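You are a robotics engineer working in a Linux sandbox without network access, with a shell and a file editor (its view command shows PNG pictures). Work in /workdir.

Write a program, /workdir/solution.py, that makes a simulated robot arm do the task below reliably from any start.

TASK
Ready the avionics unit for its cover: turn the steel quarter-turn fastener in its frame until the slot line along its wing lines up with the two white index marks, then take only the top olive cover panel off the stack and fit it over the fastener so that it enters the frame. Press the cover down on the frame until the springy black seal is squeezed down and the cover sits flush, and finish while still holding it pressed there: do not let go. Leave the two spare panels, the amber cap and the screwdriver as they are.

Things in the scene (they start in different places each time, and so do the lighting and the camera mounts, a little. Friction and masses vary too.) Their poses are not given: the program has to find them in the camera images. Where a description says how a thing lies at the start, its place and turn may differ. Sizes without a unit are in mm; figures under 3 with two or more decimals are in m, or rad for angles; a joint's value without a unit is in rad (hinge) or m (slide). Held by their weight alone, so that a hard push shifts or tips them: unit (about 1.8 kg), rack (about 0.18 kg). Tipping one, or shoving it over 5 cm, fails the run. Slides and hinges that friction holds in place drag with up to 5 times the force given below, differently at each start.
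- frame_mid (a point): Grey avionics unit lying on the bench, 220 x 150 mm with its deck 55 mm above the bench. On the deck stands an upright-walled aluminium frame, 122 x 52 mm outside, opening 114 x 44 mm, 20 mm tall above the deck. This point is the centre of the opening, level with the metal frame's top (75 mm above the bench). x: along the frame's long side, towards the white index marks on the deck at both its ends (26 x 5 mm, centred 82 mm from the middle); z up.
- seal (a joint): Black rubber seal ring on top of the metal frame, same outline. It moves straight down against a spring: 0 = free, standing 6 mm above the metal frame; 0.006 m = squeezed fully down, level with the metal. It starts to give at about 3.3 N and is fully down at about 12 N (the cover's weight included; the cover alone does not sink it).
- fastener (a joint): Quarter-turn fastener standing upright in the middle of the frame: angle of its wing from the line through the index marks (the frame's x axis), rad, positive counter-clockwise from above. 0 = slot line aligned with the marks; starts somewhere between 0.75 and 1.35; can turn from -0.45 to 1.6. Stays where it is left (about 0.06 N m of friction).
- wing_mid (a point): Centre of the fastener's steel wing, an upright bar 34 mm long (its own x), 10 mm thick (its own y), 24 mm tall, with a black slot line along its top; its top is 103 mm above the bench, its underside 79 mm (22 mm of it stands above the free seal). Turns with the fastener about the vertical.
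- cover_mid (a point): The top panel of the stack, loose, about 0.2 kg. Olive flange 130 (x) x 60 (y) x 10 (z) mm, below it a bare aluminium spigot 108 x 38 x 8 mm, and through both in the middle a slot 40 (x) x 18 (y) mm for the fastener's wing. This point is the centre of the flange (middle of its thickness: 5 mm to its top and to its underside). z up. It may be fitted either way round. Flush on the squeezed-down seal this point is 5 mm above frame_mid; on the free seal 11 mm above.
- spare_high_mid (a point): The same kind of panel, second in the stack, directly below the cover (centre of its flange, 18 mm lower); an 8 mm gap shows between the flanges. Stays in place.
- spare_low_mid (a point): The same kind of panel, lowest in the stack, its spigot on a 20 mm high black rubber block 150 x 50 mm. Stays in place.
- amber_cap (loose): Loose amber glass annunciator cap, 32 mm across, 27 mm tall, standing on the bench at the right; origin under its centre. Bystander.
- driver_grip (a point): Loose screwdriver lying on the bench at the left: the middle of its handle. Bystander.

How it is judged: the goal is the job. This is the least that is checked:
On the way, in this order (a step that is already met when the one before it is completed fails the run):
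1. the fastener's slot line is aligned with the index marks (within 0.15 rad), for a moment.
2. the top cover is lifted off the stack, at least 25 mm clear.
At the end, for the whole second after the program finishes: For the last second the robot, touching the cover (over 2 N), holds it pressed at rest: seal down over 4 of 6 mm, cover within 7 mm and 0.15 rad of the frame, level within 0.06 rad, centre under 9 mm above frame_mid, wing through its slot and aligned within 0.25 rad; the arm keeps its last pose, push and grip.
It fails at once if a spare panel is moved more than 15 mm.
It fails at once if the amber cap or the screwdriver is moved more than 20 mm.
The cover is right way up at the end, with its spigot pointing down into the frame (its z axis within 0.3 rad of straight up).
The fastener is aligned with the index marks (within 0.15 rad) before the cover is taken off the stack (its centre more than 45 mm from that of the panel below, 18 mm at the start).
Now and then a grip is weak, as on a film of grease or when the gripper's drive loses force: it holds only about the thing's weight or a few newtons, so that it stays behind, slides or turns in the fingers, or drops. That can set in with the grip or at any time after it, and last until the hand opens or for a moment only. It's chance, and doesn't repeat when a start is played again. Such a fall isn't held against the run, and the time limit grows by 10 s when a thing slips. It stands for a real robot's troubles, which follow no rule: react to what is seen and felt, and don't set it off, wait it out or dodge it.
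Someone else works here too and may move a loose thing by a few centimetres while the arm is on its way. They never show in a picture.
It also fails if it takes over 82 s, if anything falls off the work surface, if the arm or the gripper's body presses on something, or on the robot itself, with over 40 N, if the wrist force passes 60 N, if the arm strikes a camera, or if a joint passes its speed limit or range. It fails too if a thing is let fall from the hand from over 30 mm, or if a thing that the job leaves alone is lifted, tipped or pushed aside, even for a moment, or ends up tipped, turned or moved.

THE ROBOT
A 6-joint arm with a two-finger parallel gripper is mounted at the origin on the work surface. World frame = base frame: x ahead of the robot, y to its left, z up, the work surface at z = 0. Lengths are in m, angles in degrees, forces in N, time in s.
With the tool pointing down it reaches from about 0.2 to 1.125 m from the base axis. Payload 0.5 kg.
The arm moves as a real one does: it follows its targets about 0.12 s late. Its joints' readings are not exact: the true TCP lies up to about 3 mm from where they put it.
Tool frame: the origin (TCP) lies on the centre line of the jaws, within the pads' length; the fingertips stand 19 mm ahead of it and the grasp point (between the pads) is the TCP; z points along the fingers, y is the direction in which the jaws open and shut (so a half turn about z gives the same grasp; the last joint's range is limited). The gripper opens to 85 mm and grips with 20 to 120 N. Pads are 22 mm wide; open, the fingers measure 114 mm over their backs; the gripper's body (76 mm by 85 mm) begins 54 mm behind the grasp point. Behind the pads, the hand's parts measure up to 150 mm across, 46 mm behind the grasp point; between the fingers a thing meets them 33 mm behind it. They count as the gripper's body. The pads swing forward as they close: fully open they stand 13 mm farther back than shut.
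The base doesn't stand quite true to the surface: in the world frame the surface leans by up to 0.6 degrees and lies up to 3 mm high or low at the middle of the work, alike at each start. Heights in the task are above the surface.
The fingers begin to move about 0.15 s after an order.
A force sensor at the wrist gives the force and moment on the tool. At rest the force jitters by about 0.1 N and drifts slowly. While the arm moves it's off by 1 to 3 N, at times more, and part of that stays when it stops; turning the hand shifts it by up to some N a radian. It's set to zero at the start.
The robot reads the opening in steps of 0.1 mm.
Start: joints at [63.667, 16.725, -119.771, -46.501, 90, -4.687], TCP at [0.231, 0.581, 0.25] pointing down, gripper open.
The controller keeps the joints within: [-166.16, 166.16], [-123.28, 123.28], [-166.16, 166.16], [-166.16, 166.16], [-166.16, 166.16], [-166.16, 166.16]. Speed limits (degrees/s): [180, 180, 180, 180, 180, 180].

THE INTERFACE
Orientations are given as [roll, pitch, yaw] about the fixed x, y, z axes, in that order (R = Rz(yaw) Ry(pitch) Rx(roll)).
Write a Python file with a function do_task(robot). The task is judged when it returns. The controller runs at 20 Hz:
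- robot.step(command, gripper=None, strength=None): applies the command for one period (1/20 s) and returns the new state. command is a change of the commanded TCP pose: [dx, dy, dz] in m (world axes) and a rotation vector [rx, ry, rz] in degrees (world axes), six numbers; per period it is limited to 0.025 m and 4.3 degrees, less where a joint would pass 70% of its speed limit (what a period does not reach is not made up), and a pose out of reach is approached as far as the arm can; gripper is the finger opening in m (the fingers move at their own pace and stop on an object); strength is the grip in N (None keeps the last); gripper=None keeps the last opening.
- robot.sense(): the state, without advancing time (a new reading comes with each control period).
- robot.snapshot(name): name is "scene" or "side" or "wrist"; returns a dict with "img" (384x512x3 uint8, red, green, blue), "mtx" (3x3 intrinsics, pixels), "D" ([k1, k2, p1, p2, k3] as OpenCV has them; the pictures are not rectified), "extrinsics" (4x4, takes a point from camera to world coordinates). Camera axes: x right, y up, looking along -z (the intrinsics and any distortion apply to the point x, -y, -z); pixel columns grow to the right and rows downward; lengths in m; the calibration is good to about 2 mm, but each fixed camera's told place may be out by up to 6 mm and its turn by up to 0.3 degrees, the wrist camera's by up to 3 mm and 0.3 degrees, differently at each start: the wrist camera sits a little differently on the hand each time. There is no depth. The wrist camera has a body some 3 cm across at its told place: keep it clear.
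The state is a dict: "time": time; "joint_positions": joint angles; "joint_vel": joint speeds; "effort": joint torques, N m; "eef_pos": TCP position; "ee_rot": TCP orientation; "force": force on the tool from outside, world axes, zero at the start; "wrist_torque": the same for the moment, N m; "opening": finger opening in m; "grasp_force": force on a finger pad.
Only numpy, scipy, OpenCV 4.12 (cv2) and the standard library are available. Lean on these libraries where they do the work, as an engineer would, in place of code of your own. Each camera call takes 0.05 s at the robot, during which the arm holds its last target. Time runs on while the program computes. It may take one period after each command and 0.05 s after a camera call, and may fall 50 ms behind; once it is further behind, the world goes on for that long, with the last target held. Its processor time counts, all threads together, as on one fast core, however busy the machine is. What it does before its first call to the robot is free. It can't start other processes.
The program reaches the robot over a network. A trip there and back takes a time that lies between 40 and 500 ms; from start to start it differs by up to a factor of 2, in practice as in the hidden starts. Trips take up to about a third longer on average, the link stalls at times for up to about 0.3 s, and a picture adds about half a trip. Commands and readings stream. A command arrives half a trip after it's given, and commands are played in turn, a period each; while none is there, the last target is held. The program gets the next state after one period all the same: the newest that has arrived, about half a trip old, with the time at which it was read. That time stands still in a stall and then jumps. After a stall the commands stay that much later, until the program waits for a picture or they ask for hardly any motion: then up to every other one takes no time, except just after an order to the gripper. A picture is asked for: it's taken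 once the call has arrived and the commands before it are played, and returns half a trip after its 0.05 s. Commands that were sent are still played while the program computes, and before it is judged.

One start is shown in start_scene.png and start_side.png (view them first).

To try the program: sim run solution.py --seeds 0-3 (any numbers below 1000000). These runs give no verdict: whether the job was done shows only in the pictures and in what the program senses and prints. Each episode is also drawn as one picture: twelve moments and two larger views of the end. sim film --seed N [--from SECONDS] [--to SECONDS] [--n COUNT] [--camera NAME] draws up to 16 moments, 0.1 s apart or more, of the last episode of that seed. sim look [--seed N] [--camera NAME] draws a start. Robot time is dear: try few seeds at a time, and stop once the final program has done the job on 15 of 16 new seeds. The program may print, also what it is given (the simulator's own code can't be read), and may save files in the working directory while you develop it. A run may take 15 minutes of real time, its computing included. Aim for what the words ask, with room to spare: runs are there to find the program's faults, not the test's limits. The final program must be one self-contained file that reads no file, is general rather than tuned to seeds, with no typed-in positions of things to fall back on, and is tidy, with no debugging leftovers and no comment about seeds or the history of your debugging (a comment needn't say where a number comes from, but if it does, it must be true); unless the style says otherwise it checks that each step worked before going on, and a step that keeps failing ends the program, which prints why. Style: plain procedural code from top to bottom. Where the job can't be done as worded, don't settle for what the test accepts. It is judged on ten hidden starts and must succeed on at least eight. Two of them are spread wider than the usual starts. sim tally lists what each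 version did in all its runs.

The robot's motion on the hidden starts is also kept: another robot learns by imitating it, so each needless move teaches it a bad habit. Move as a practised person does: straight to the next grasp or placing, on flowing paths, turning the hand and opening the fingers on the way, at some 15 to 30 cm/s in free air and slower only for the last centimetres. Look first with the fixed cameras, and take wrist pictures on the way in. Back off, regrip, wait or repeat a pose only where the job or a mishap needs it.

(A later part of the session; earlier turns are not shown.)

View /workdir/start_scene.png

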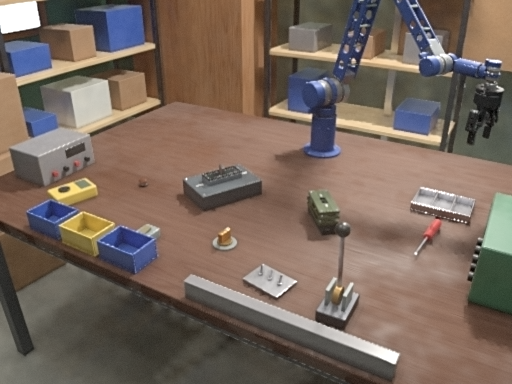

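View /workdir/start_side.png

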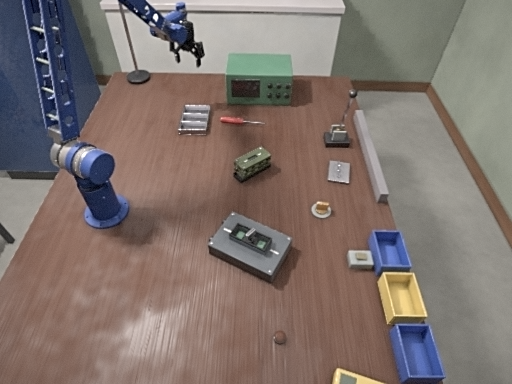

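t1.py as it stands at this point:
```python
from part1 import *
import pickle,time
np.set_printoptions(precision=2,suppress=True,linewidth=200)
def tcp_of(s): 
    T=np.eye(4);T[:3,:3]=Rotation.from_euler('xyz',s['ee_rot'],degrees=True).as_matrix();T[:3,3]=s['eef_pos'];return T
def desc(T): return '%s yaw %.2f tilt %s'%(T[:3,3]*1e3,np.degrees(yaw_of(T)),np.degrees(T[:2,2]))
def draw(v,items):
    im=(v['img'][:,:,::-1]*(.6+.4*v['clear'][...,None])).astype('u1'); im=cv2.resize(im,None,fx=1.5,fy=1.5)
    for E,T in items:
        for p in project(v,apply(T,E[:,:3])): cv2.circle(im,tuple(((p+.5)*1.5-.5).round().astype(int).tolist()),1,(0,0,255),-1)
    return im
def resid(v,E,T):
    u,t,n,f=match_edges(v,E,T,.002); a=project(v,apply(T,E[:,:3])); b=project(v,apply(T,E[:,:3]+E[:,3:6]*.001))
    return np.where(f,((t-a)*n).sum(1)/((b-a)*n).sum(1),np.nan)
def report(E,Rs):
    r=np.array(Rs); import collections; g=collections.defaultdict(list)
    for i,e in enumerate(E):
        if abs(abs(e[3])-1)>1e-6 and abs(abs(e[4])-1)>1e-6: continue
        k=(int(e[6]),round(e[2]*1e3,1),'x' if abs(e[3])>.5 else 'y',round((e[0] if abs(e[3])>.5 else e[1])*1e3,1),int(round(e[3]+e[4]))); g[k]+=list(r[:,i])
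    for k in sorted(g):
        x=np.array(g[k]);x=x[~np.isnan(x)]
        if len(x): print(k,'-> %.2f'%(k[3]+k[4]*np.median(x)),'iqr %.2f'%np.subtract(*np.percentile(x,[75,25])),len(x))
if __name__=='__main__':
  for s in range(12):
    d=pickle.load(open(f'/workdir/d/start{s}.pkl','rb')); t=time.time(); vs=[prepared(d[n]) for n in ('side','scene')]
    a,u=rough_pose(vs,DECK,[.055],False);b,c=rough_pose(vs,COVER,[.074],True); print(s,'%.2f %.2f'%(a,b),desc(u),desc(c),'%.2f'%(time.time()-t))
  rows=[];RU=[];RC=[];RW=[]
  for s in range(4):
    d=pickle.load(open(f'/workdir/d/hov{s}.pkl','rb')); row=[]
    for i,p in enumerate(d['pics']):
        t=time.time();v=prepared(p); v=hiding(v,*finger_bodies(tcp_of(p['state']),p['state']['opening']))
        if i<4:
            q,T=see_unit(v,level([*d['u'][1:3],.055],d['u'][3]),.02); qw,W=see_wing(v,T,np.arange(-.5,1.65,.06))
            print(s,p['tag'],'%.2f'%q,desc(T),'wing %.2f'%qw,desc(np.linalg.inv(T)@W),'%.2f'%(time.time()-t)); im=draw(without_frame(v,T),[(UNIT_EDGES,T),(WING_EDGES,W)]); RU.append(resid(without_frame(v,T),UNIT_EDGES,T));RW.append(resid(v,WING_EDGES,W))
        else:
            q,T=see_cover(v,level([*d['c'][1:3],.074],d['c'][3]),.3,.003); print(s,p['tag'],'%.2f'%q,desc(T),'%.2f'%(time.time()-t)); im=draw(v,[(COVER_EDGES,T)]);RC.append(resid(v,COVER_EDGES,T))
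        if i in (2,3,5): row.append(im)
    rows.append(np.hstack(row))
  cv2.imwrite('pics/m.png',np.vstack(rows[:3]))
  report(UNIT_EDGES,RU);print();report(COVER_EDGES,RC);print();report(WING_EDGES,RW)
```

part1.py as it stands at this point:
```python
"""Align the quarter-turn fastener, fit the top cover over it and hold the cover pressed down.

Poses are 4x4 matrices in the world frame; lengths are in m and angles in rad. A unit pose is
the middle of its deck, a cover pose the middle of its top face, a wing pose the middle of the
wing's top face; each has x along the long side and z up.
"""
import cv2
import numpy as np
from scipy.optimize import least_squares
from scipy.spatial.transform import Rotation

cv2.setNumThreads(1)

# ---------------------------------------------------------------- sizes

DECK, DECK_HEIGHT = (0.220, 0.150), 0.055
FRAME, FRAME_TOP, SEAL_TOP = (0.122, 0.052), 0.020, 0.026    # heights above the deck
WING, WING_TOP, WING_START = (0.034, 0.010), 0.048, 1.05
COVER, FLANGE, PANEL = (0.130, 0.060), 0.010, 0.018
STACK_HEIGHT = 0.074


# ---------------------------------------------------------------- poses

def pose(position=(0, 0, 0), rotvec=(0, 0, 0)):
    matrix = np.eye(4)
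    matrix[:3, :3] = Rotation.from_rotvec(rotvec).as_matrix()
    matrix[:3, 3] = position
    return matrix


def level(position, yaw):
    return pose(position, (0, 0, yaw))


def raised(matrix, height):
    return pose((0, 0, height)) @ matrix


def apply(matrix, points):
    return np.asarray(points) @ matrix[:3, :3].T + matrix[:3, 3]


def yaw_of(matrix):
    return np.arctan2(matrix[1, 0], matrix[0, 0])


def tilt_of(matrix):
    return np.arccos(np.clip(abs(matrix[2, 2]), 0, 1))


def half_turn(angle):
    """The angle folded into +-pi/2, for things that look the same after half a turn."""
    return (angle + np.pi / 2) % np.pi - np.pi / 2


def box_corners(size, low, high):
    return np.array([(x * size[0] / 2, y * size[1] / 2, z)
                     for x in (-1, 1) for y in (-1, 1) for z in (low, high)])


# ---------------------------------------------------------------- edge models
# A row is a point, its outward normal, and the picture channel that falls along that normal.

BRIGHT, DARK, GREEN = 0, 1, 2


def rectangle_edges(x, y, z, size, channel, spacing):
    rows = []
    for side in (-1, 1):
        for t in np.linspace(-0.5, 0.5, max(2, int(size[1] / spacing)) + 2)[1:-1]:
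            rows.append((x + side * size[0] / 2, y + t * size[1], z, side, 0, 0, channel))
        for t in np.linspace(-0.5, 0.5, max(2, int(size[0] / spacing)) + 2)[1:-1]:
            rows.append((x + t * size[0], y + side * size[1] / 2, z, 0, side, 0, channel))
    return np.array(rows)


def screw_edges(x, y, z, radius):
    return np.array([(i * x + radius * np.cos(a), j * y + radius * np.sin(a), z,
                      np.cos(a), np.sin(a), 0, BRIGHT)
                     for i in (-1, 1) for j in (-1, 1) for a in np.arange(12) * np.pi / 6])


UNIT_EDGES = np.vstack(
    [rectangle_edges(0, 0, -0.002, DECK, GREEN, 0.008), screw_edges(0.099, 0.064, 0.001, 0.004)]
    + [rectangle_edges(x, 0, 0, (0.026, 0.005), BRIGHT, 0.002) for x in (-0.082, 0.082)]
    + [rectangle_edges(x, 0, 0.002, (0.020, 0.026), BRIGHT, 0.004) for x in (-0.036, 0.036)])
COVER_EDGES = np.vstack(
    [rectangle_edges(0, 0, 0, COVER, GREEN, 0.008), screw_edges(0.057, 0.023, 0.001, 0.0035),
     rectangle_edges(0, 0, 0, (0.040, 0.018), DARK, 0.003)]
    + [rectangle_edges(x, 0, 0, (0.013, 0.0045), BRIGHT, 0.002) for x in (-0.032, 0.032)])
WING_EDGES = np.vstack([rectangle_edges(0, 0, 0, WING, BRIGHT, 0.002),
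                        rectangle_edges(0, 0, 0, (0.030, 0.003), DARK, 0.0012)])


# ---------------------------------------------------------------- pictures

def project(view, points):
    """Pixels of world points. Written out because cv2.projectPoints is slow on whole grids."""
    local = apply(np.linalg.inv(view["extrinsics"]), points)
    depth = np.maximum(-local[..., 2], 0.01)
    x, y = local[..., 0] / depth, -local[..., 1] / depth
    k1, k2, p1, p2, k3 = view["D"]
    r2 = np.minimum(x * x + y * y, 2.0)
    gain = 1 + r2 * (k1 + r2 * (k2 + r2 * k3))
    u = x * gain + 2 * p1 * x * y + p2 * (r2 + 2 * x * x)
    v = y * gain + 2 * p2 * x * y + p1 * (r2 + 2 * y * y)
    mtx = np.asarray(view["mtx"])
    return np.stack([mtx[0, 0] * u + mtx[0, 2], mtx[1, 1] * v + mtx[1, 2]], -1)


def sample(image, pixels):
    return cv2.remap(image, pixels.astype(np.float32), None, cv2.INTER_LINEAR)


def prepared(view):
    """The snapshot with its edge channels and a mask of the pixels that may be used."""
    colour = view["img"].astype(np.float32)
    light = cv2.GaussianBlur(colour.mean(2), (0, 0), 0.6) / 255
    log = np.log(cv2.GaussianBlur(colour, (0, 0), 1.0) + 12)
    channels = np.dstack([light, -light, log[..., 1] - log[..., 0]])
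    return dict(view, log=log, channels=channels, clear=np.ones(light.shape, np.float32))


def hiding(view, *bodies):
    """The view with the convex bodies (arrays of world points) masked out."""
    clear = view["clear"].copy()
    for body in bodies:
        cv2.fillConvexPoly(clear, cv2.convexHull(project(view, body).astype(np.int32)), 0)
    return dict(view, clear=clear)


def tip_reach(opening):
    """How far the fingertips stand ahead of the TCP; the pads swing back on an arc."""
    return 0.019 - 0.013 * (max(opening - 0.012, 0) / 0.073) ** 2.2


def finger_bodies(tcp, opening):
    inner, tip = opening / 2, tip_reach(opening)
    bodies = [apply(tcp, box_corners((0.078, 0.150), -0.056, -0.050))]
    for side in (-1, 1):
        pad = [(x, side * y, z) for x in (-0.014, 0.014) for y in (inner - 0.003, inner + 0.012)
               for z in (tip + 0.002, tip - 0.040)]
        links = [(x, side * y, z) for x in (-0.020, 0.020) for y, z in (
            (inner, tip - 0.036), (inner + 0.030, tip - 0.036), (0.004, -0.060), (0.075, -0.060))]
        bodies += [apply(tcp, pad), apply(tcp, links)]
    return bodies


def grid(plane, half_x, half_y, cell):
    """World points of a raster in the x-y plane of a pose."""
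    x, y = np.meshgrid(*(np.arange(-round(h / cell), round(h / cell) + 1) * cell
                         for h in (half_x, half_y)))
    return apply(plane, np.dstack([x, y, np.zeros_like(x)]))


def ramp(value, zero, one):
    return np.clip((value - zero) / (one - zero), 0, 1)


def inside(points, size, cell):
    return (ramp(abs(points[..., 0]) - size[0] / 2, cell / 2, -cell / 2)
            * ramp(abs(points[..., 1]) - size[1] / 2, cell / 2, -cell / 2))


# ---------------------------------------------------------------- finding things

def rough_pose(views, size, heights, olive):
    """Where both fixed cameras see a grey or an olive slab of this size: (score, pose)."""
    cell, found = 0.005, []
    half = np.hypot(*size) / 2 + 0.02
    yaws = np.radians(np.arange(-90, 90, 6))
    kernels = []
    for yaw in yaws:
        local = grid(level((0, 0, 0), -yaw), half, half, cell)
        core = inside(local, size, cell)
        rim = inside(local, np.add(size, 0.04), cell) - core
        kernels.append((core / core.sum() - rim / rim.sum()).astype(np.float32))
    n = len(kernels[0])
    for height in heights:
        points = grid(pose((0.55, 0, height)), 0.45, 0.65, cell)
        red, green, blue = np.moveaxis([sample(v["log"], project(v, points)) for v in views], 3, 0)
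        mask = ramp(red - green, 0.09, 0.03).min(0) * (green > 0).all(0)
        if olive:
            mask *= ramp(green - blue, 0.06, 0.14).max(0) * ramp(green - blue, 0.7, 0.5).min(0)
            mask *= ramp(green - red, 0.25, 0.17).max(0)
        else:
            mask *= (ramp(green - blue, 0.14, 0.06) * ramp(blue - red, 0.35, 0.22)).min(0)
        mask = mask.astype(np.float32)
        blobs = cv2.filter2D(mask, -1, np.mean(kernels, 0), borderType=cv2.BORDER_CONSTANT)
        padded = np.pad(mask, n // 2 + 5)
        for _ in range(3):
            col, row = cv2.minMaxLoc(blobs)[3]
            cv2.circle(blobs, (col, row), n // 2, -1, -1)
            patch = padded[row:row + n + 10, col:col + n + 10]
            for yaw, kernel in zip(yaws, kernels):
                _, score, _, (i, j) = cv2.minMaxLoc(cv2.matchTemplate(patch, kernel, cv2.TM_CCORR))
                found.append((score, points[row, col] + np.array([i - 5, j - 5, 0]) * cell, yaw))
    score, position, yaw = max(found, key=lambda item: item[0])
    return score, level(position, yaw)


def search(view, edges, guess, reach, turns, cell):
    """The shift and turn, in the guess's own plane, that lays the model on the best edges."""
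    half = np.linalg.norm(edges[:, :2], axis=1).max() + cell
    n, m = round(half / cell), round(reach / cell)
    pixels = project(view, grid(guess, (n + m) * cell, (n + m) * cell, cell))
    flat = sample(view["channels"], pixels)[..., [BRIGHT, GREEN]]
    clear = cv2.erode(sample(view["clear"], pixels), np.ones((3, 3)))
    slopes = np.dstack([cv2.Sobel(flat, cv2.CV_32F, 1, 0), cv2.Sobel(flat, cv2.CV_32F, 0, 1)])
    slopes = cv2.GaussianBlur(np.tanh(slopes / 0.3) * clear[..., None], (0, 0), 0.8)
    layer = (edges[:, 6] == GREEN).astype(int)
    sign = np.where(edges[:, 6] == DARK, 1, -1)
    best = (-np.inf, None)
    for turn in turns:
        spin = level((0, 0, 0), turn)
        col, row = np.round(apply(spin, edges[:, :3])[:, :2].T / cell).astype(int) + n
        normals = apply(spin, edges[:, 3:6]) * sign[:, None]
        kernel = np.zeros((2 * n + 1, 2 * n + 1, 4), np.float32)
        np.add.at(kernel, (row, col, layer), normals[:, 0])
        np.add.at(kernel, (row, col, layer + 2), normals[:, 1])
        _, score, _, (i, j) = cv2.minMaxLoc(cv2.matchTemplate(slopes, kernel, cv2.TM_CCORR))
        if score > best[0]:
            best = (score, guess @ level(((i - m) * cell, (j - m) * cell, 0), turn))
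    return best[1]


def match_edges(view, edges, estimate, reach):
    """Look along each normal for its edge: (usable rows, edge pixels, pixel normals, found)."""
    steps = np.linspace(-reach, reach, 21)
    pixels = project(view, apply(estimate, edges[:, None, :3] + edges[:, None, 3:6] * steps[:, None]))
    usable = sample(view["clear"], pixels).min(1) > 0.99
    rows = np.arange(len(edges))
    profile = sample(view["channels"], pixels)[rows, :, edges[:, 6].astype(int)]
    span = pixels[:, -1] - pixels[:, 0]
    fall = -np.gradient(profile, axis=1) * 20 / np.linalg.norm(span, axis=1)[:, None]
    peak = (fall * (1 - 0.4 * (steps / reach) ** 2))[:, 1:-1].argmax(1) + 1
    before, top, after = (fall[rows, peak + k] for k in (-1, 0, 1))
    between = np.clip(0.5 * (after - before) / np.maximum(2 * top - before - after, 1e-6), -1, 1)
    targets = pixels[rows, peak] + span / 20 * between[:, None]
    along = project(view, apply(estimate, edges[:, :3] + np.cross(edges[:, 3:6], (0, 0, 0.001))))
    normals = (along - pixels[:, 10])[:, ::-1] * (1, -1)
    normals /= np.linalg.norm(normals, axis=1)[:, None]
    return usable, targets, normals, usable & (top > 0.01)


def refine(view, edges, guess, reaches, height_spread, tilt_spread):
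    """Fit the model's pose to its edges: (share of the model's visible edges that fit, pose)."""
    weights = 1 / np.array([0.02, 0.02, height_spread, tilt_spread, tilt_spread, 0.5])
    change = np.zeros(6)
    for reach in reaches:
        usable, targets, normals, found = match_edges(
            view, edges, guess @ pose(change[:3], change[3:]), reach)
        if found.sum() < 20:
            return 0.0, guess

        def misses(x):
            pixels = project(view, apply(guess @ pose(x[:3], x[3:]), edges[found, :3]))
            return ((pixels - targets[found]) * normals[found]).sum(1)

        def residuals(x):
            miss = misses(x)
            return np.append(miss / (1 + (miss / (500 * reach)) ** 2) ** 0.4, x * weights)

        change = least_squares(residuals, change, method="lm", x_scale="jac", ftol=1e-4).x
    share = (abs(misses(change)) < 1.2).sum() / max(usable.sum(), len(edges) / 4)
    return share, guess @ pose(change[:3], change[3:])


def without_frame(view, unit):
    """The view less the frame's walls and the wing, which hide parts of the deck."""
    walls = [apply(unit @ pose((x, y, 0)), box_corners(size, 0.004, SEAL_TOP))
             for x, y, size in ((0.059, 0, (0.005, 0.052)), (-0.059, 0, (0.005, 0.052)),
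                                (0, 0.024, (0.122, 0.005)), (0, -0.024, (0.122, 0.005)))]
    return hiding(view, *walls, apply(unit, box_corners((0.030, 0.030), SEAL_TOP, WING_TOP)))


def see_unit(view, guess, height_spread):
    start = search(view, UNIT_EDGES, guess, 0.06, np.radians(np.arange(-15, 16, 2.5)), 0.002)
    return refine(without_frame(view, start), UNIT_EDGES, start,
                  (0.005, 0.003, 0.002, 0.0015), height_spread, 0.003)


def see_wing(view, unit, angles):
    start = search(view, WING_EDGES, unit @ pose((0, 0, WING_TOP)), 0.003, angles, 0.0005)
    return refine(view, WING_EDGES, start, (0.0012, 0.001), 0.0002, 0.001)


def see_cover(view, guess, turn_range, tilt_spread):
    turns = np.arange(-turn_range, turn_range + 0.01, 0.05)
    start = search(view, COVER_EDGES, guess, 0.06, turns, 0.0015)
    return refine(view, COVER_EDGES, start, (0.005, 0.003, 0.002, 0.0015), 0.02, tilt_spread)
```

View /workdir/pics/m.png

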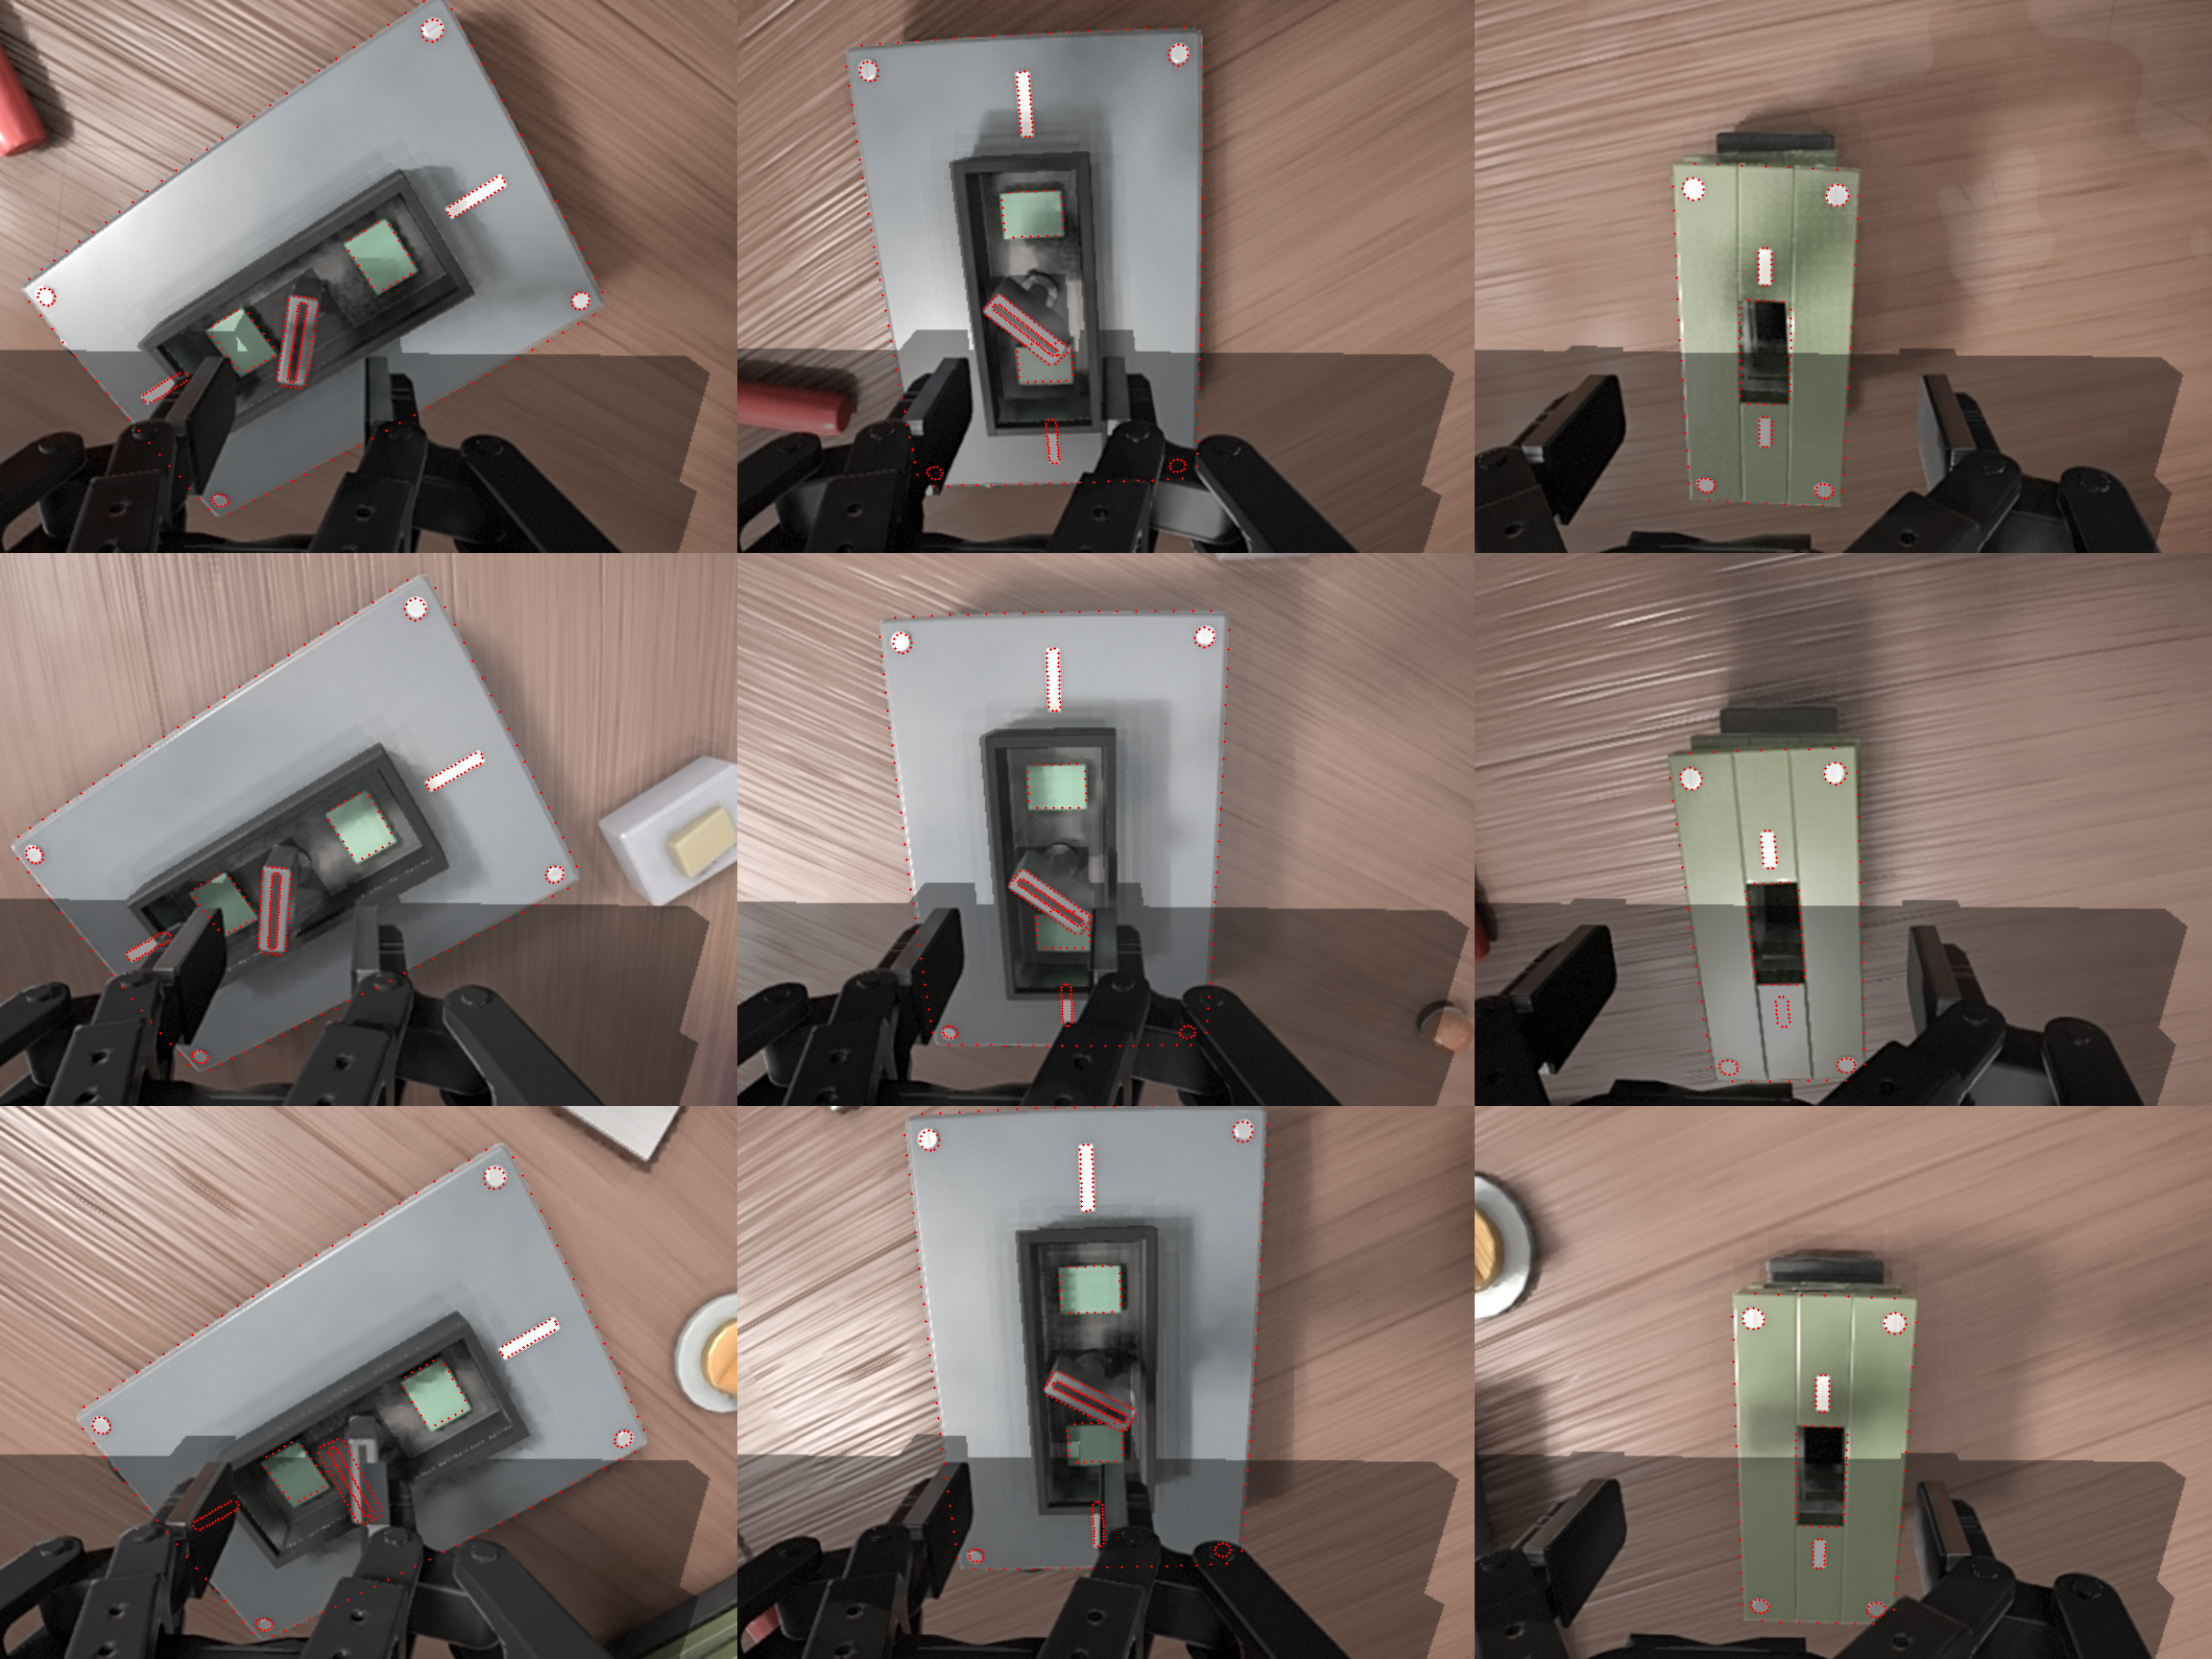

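```bash
cd /workdir; sed -i 's/box_corners((0.078, 0.150), -0.056, -0.050)/box_corners((0.040, 0.080), -0.066, -0.060)/' part1.py; python3 t1.py | tail -n +13; python3 - <<'E'
import pickle,numpy as np
for s,t in ((2,3.4),(3,3.9)):
    d=pickle.load(open(f'/workdir/d/hov{s}.pkl','rb'))
    for c,st in d['log']:
        if abs(st['time']-t)<.06: print(s,st['time'],st['eef_pos'],d['u'][1:3],np.linalg.norm(st['eef_pos'][:2]-d['u'][1:3]))
for s in range(4):
    d=pickle.load(open(f'/workdir/d/hov{s}.pkl','rb'))
    print([(np.round((p['state']['eef_pos']-p['cmd'][:3])*1e3,1).tolist(),np.abs(p['state']['joint_vel']).max().round(1)) for p in d['pics']])
E
```

View /workdir/pics/m.png

```text
0 u0 0.95 [515.69 243.87  55.74] yaw -27.45 tilt [ 0.01 -0.09] wing 1.00 [ 0.87  0.31 47.99] yaw 46.63 tilt [-0. -0.] 0.29
0 u0 0.93 [515.68 243.85  55.79] yaw -27.44 tilt [ 0.03 -0.09] wing 1.00 [ 0.92  0.27 47.99] yaw 46.49 tilt [-0. -0.] 0.29
0 u1 0.91 [515.75 243.78  55.29] yaw -27.44 tilt [ 0.05 -0.12] wing 0.94 [ 0.99  0.16 47.98] yaw 47.28 tilt [-0. -0.] 0.31
0 u2 0.92 [514.31 246.25  55.69] yaw -27.64 tilt [0.06 0.05] wing 0.93 [ 1.46 -0.1  47.98] yaw 47.15 tilt [-0.  0.] 0.32
0 c0 0.93 [ 440.67 -198.62   69.95] yaw -12.89 tilt [-0.03 -0.01] 0.17
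0 c1 0.93 [ 440.8  -198.71   69.81] yaw -12.94 tilt [ 0.03 -0.  ] 0.16
1 u0 0.97 [ 583.23 -209.18   51.66] yaw 25.86 tilt [-0.01 -0.07] wing 1.00 [ 0.87 -0.04 47.99] yaw 52.39 tilt [-0. -0.] 0.30
1 u0 0.98 [ 583.19 -209.2    51.75] yaw 25.89 tilt [-0.   -0.08] wing 1.00 [ 0.94 -0.01 47.99] yaw 52.40 tilt [-0. -0.] 0.28
1 u1 0.89 [ 583.29 -209.14   51.14] yaw 25.87 tilt [ 0.04 -0.02] wing 0.97 [ 0.91 -0.29 47.98] yaw 52.70 tilt [-0. -0.] 0.29
1 u2 0.89 [ 582.33 -207.13   50.49] yaw 25.87 tilt [-0.03  0.01] wing 1.00 [ 0.6  -0.85 47.99] yaw 52.69 tilt [-0.  0.] 0.29
1 c0 0.89 [438.39 308.63  72.63] yaw -7.83 tilt [0.01 0.01] 0.16
1 c1 0.79 [438.58 308.51  73.19] yaw -7.86 tilt [0.01 0.03] 0.16
2 u0 0.94 [616.99 188.42  53.94] yaw -23.33 tilt [-0.03  0.02] wing 1.00 [ 0.62 -0.05 47.99] yaw 59.79 tilt [0. 0.] 0.29
2 u0 0.95 [616.75 188.66  54.02] yaw -23.46 tilt [0.01 0.  ] wing 1.00 [ 0.86 -0.01 48.  ] yaw 60.16 tilt [-0.  0.] 0.27
2 u1 0.87 [616.56 189.01  53.28] yaw -23.49 tilt [0.06 0.04] wing 0.44 [-2.85  3.2  48.  ] yaw -4.89 tilt [ 0. -0.] 0.26
2 u2 0.93 [614.95 191.33  53.4 ] yaw -23.60 tilt [ 0.07 -0.02] wing 0.94 [ 0.97 -0.06 47.99] yaw 60.78 tilt [-0.  0.] 0.30
2 c0 0.93 [619.38 -94.3   69.57] yaw -21.75 tilt [-0.03  0.03] 0.15
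2 c1 0.94 [619.2  -93.7   68.39] yaw -21.87 tilt [0.   0.01] 0.15
3 u0 0.93 [ 547.34 -233.16   51.88] yaw 4.77 tilt [ 0.03 -0.09] wing 1.00 [ 0.89 -0.19 47.98] yaw 75.91 tilt [-0. -0.] 0.30
3 u0 0.92 [ 547.22 -233.15   51.56] yaw 4.76 tilt [ 0.04 -0.08] wing 1.00 [ 0.87 -0.27 47.98] yaw 76.56 tilt [-0. -0.] 0.30
3 u1 0.85 [ 547.39 -233.12   51.15] yaw 4.74 tilt [ 0.02 -0.08] wing 0.95 [ 0.71 -0.35 47.99] yaw 75.89 tilt [-0. -0.] 0.31
3 u2 0.87 [ 546.23 -232.76   50.37] yaw 4.63 tilt [0.02 0.02] wing 0.92 [ 0.69 -0.13 48.  ] yaw 76.86 tilt [-0.  0.] 0.31
3 c0 0.95 [384.47 219.6   73.51] yaw -21.66 tilt [-0.02  0.01] 0.16
3 c1 0.93 [384.49 219.55  73.6 ] yaw -21.66 tilt [0.04 0.01] 0.16
(0, np.float64(0.0), 'x', np.float64(-95.0), -1) -> -95.32 iqr 0.07 4
(0, np.float64(0.0), 'x', np.float64(69.0), -1) -> 68.75 iqr 0.25 32
(0, np.float64(0.0), 'x', np.float64(95.0), 1) -> 95.23 iqr 0.24 32
(0, np.float64(0.0), 'y', np.float64(-2.5), -1) -> -2.85 iqr 0.26 231
(0, np.float64(0.0), 'y', np.float64(2.5), 1) -> 2.85 iqr 0.18 227
(0, np.float64(1.0), 'x', np.float64(-103.0), -1) -> -103.11 iqr 0.62 14
(0, np.float64(1.0), 'x', np.float64(-95.0), 1) -> -95.28 iqr 0.39 14
(0, np.float64(1.0), 'x', np.float64(95.0), -1) -> 95.95 iqr 0.47 32
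(0, np.float64(1.0), 'x', np.float64(103.0), 1) -> 103.63 iqr 0.40 32
(0, np.float64(1.0), 'y', np.float64(-68.0), -1) -> -67.89 iqr 0.28 19
(0, np.float64(1.0), 'y', np.float64(-60.0), 1) -> -60.34 iqr 0.54 19
(0, np.float64(1.0), 'y', np.float64(60.0), -1) -> 60.68 iqr 0.50 28
(0, np.float64(1.0), 'y', np.float64(68.0), 1) -> 68.52 iqr 0.40 28
(0, np.float64(2.0), 'x', np.float64(-46.0), -1) -> -46.95 iqr 0.41 73
(0, np.float64(2.0), 'x', np.float64(-26.0), 1) -> -25.99 iqr 0.20 3
(0, np.float64(2.0), 'x', np.float64(26.0), -1) -> 25.73 iqr 0.24 96
(0, np.float64(2.0), 'x', np.float64(46.0), 1) -> 46.08 iqr 0.35 96
(0, np.float64(2.0), 'y', np.float64(-13.0), -1) -> -13.77 iqr 0.49 115
(0, np.float64(2.0), 'y', np.float64(13.0), 1) -> 12.71 iqr 0.53 127
(2, np.float64(-2.0), 'x', np.float64(-110.0), -1) -> -109.78 iqr 0.50 100
(2, np.float64(-2.0), 'x', np.float64(110.0), 1) -> 109.91 iqr 0.42 272
(2, np.float64(-2.0), 'y', np.float64(-75.0), -1) -> -74.61 iqr 0.46 233
(2, np.float64(-2.0), 'y', np.float64(75.0), 1) -> 74.93 iqr 0.32 387

(0, np.float64(0.0), 'x', np.float64(-38.5), -1) -> -38.71 iqr 0.33 10
(0, np.float64(0.0), 'x', np.float64(-25.5), 1) -> -25.80 iqr 0.27 16
(0, np.float64(0.0), 'x', np.float64(25.5), -1) -> 25.65 iqr 0.17 16
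(0, np.float64(0.0), 'x', np.float64(38.5), 1) -> 38.19 iqr 0.15 16
(0, np.float64(0.0), 'y', np.float64(-2.2), -1) -> -2.17 iqr 0.28 86
(0, np.float64(0.0), 'y', np.float64(2.2), 1) -> 2.19 iqr 0.20 88
(0, np.float64(1.0), 'x', np.float64(-60.5), -1) -> -60.38 iqr 0.83 5
(0, np.float64(1.0), 'x', np.float64(-53.5), 1) -> -53.30 iqr 0.27 8
(0, np.float64(1.0), 'x', np.float64(53.5), -1) -> 53.69 iqr 0.18 16
(0, np.float64(1.0), 'x', np.float64(60.5), 1) -> 60.27 iqr 0.17 16
(0, np.float64(1.0), 'y', np.float64(-26.5), -1) -> -26.29 iqr 0.34 9
(0, np.float64(1.0), 'y', np.float64(-19.5), 1) -> -19.38 iqr 0.18 11
(0, np.float64(1.0), 'y', np.float64(19.5), -1) -> 19.41 iqr 0.35 12
(0, np.float64(1.0), 'y', np.float64(26.5), 1) -> 26.27 iqr 0.56 13
(1, np.float64(0.0), 'x', np.float64(-20.0), -1) -> -19.90 iqr 0.37 40
(1, np.float64(0.0), 'x', np.float64(20.0), 1) -> 19.74 iqr 0.31 40
(1, np.float64(0.0), 'y', np.float64(-9.0), -1) -> -8.79 iqr 0.39 104
(1, np.float64(0.0), 'y', np.float64(9.0), 1) -> 9.10 iqr 0.39 104
(2, np.float64(0.0), 'x', np.float64(-65.0), -1) -> -65.19 iqr 0.29 19
(2, np.float64(0.0), 'x', np.float64(65.0), 1) -> 65.41 iqr 0.86 27
(2, np.float64(0.0), 'y', np.float64(-30.0), -1) -> -30.41 iqr 0.35 100
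(2, np.float64(0.0), 'y', np.float64(30.0), 1) -> 29.98 iqr 0.30 124

(0, np.float64(0.0), 'x', np.float64(-17.0), -1) -> -16.61 iqr 0.45 59
(0, np.float64(0.0), 'x', np.float64(17.0), 1) -> 16.73 iqr 0.39 70
(0, np.float64(0.0), 'y', np.float64(-5.0), -1) -> -4.84 iqr 0.30 235
(0, np.float64(0.0), 'y', np.float64(5.0), 1) -> 4.68 iqr 0.45 227
(1, np.float64(0.0), 'x', np.float64(-15.0), -1) -> -14.85 iqr 0.30 25
(1, np.float64(0.0), 'x', np.float64(15.0), 1) -> 14.73 iqr 0.31 28
(1, np.float64(0.0), 'y', np.float64(-1.5), -1) -> -1.38 iqr 0.18 345
(1, np.float64(0.0), 'y', np.float64(1.5), 1) -> 1.31 iqr 0.40 346
2 3.375 [0.57302024 0.24779507 0.20149872] (np.float64(0.6140000000000004), np.float64(0.21200000000000074)) 0.054411652594115185
2 3.425 [0.58035269 0.24196514 0.20029656] (np.float64(0.6140000000000004), np.float64(0.21200000000000074)) 0.045056091061159834
2 3.4583 [0.5849212  0.23835081 0.1993987 ] (np.float64(0.6140000000000004), np.float64(0.21200000000000074)) 0.03924209094151121
3 3.8833 [ 0.47956457 -0.03708533  0.20915149] (np.float64(0.5700000000000004), np.float64(-0.24799999999999967)) 0.2294854391239976
3 3.925 [ 0.48383636 -0.04711456  0.20858655] (np.float64(0.5700000000000004), np.float64(-0.24799999999999967)) 0.21858438433983565
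[([-0.3, 0.4, 1.7], np.float64(1.2)), ([0.3, 0.5, 1.1], np.float64(0.1)), ([1.5, 1.0, 1.2], np.float64(0.6)), ([-0.8, 0.1, -1.2], np.float64(1.1)), ([0.1, 0.9, 1.6], np.float64(0.7)), ([1.3, 0.2, 1.1], np.float64(0.6))]
[([0.3, 0.8, 1.0], np.float64(0.3)), ([0.2, 0.8, 1.0], np.float64(0.1)), ([1.1, 0.4, 1.0], np.float64(0.5)), ([-1.0, 1.4, -1.9], np.float64(1.3)), ([0.3, 0.3, 1.6], np.float64(0.7)), ([1.2, 1.2, 1.0], np.float64(0.6))]
[([0.2, 0.7, 0.9], np.float64(0.2)), ([0.3, 0.7, 1.0], np.float64(0.1)), ([1.0, 0.9, 0.9], np.float64(0.4)), ([-0.9, 0.4, -1.5], np.float64(1.1)), ([0.1, 0.4, 1.7], np.float64(0.8)), ([0.8, 0.2, 1.3], np.float64(0.3))]
[([0.2, 1.0, 1.2], np.float64(0.6)), ([0.3, 0.8, 1.1], np.float64(0.1)), ([1.0, 0.4, 0.9], np.float64(0.5)), ([-1.5, 1.7, -2.9], np.float64(1.5)), ([0.4, 0.6, 3.4], np.float64(1.2)), ([2.1, 1.3, 1.3], np.float64(1.0))]
```

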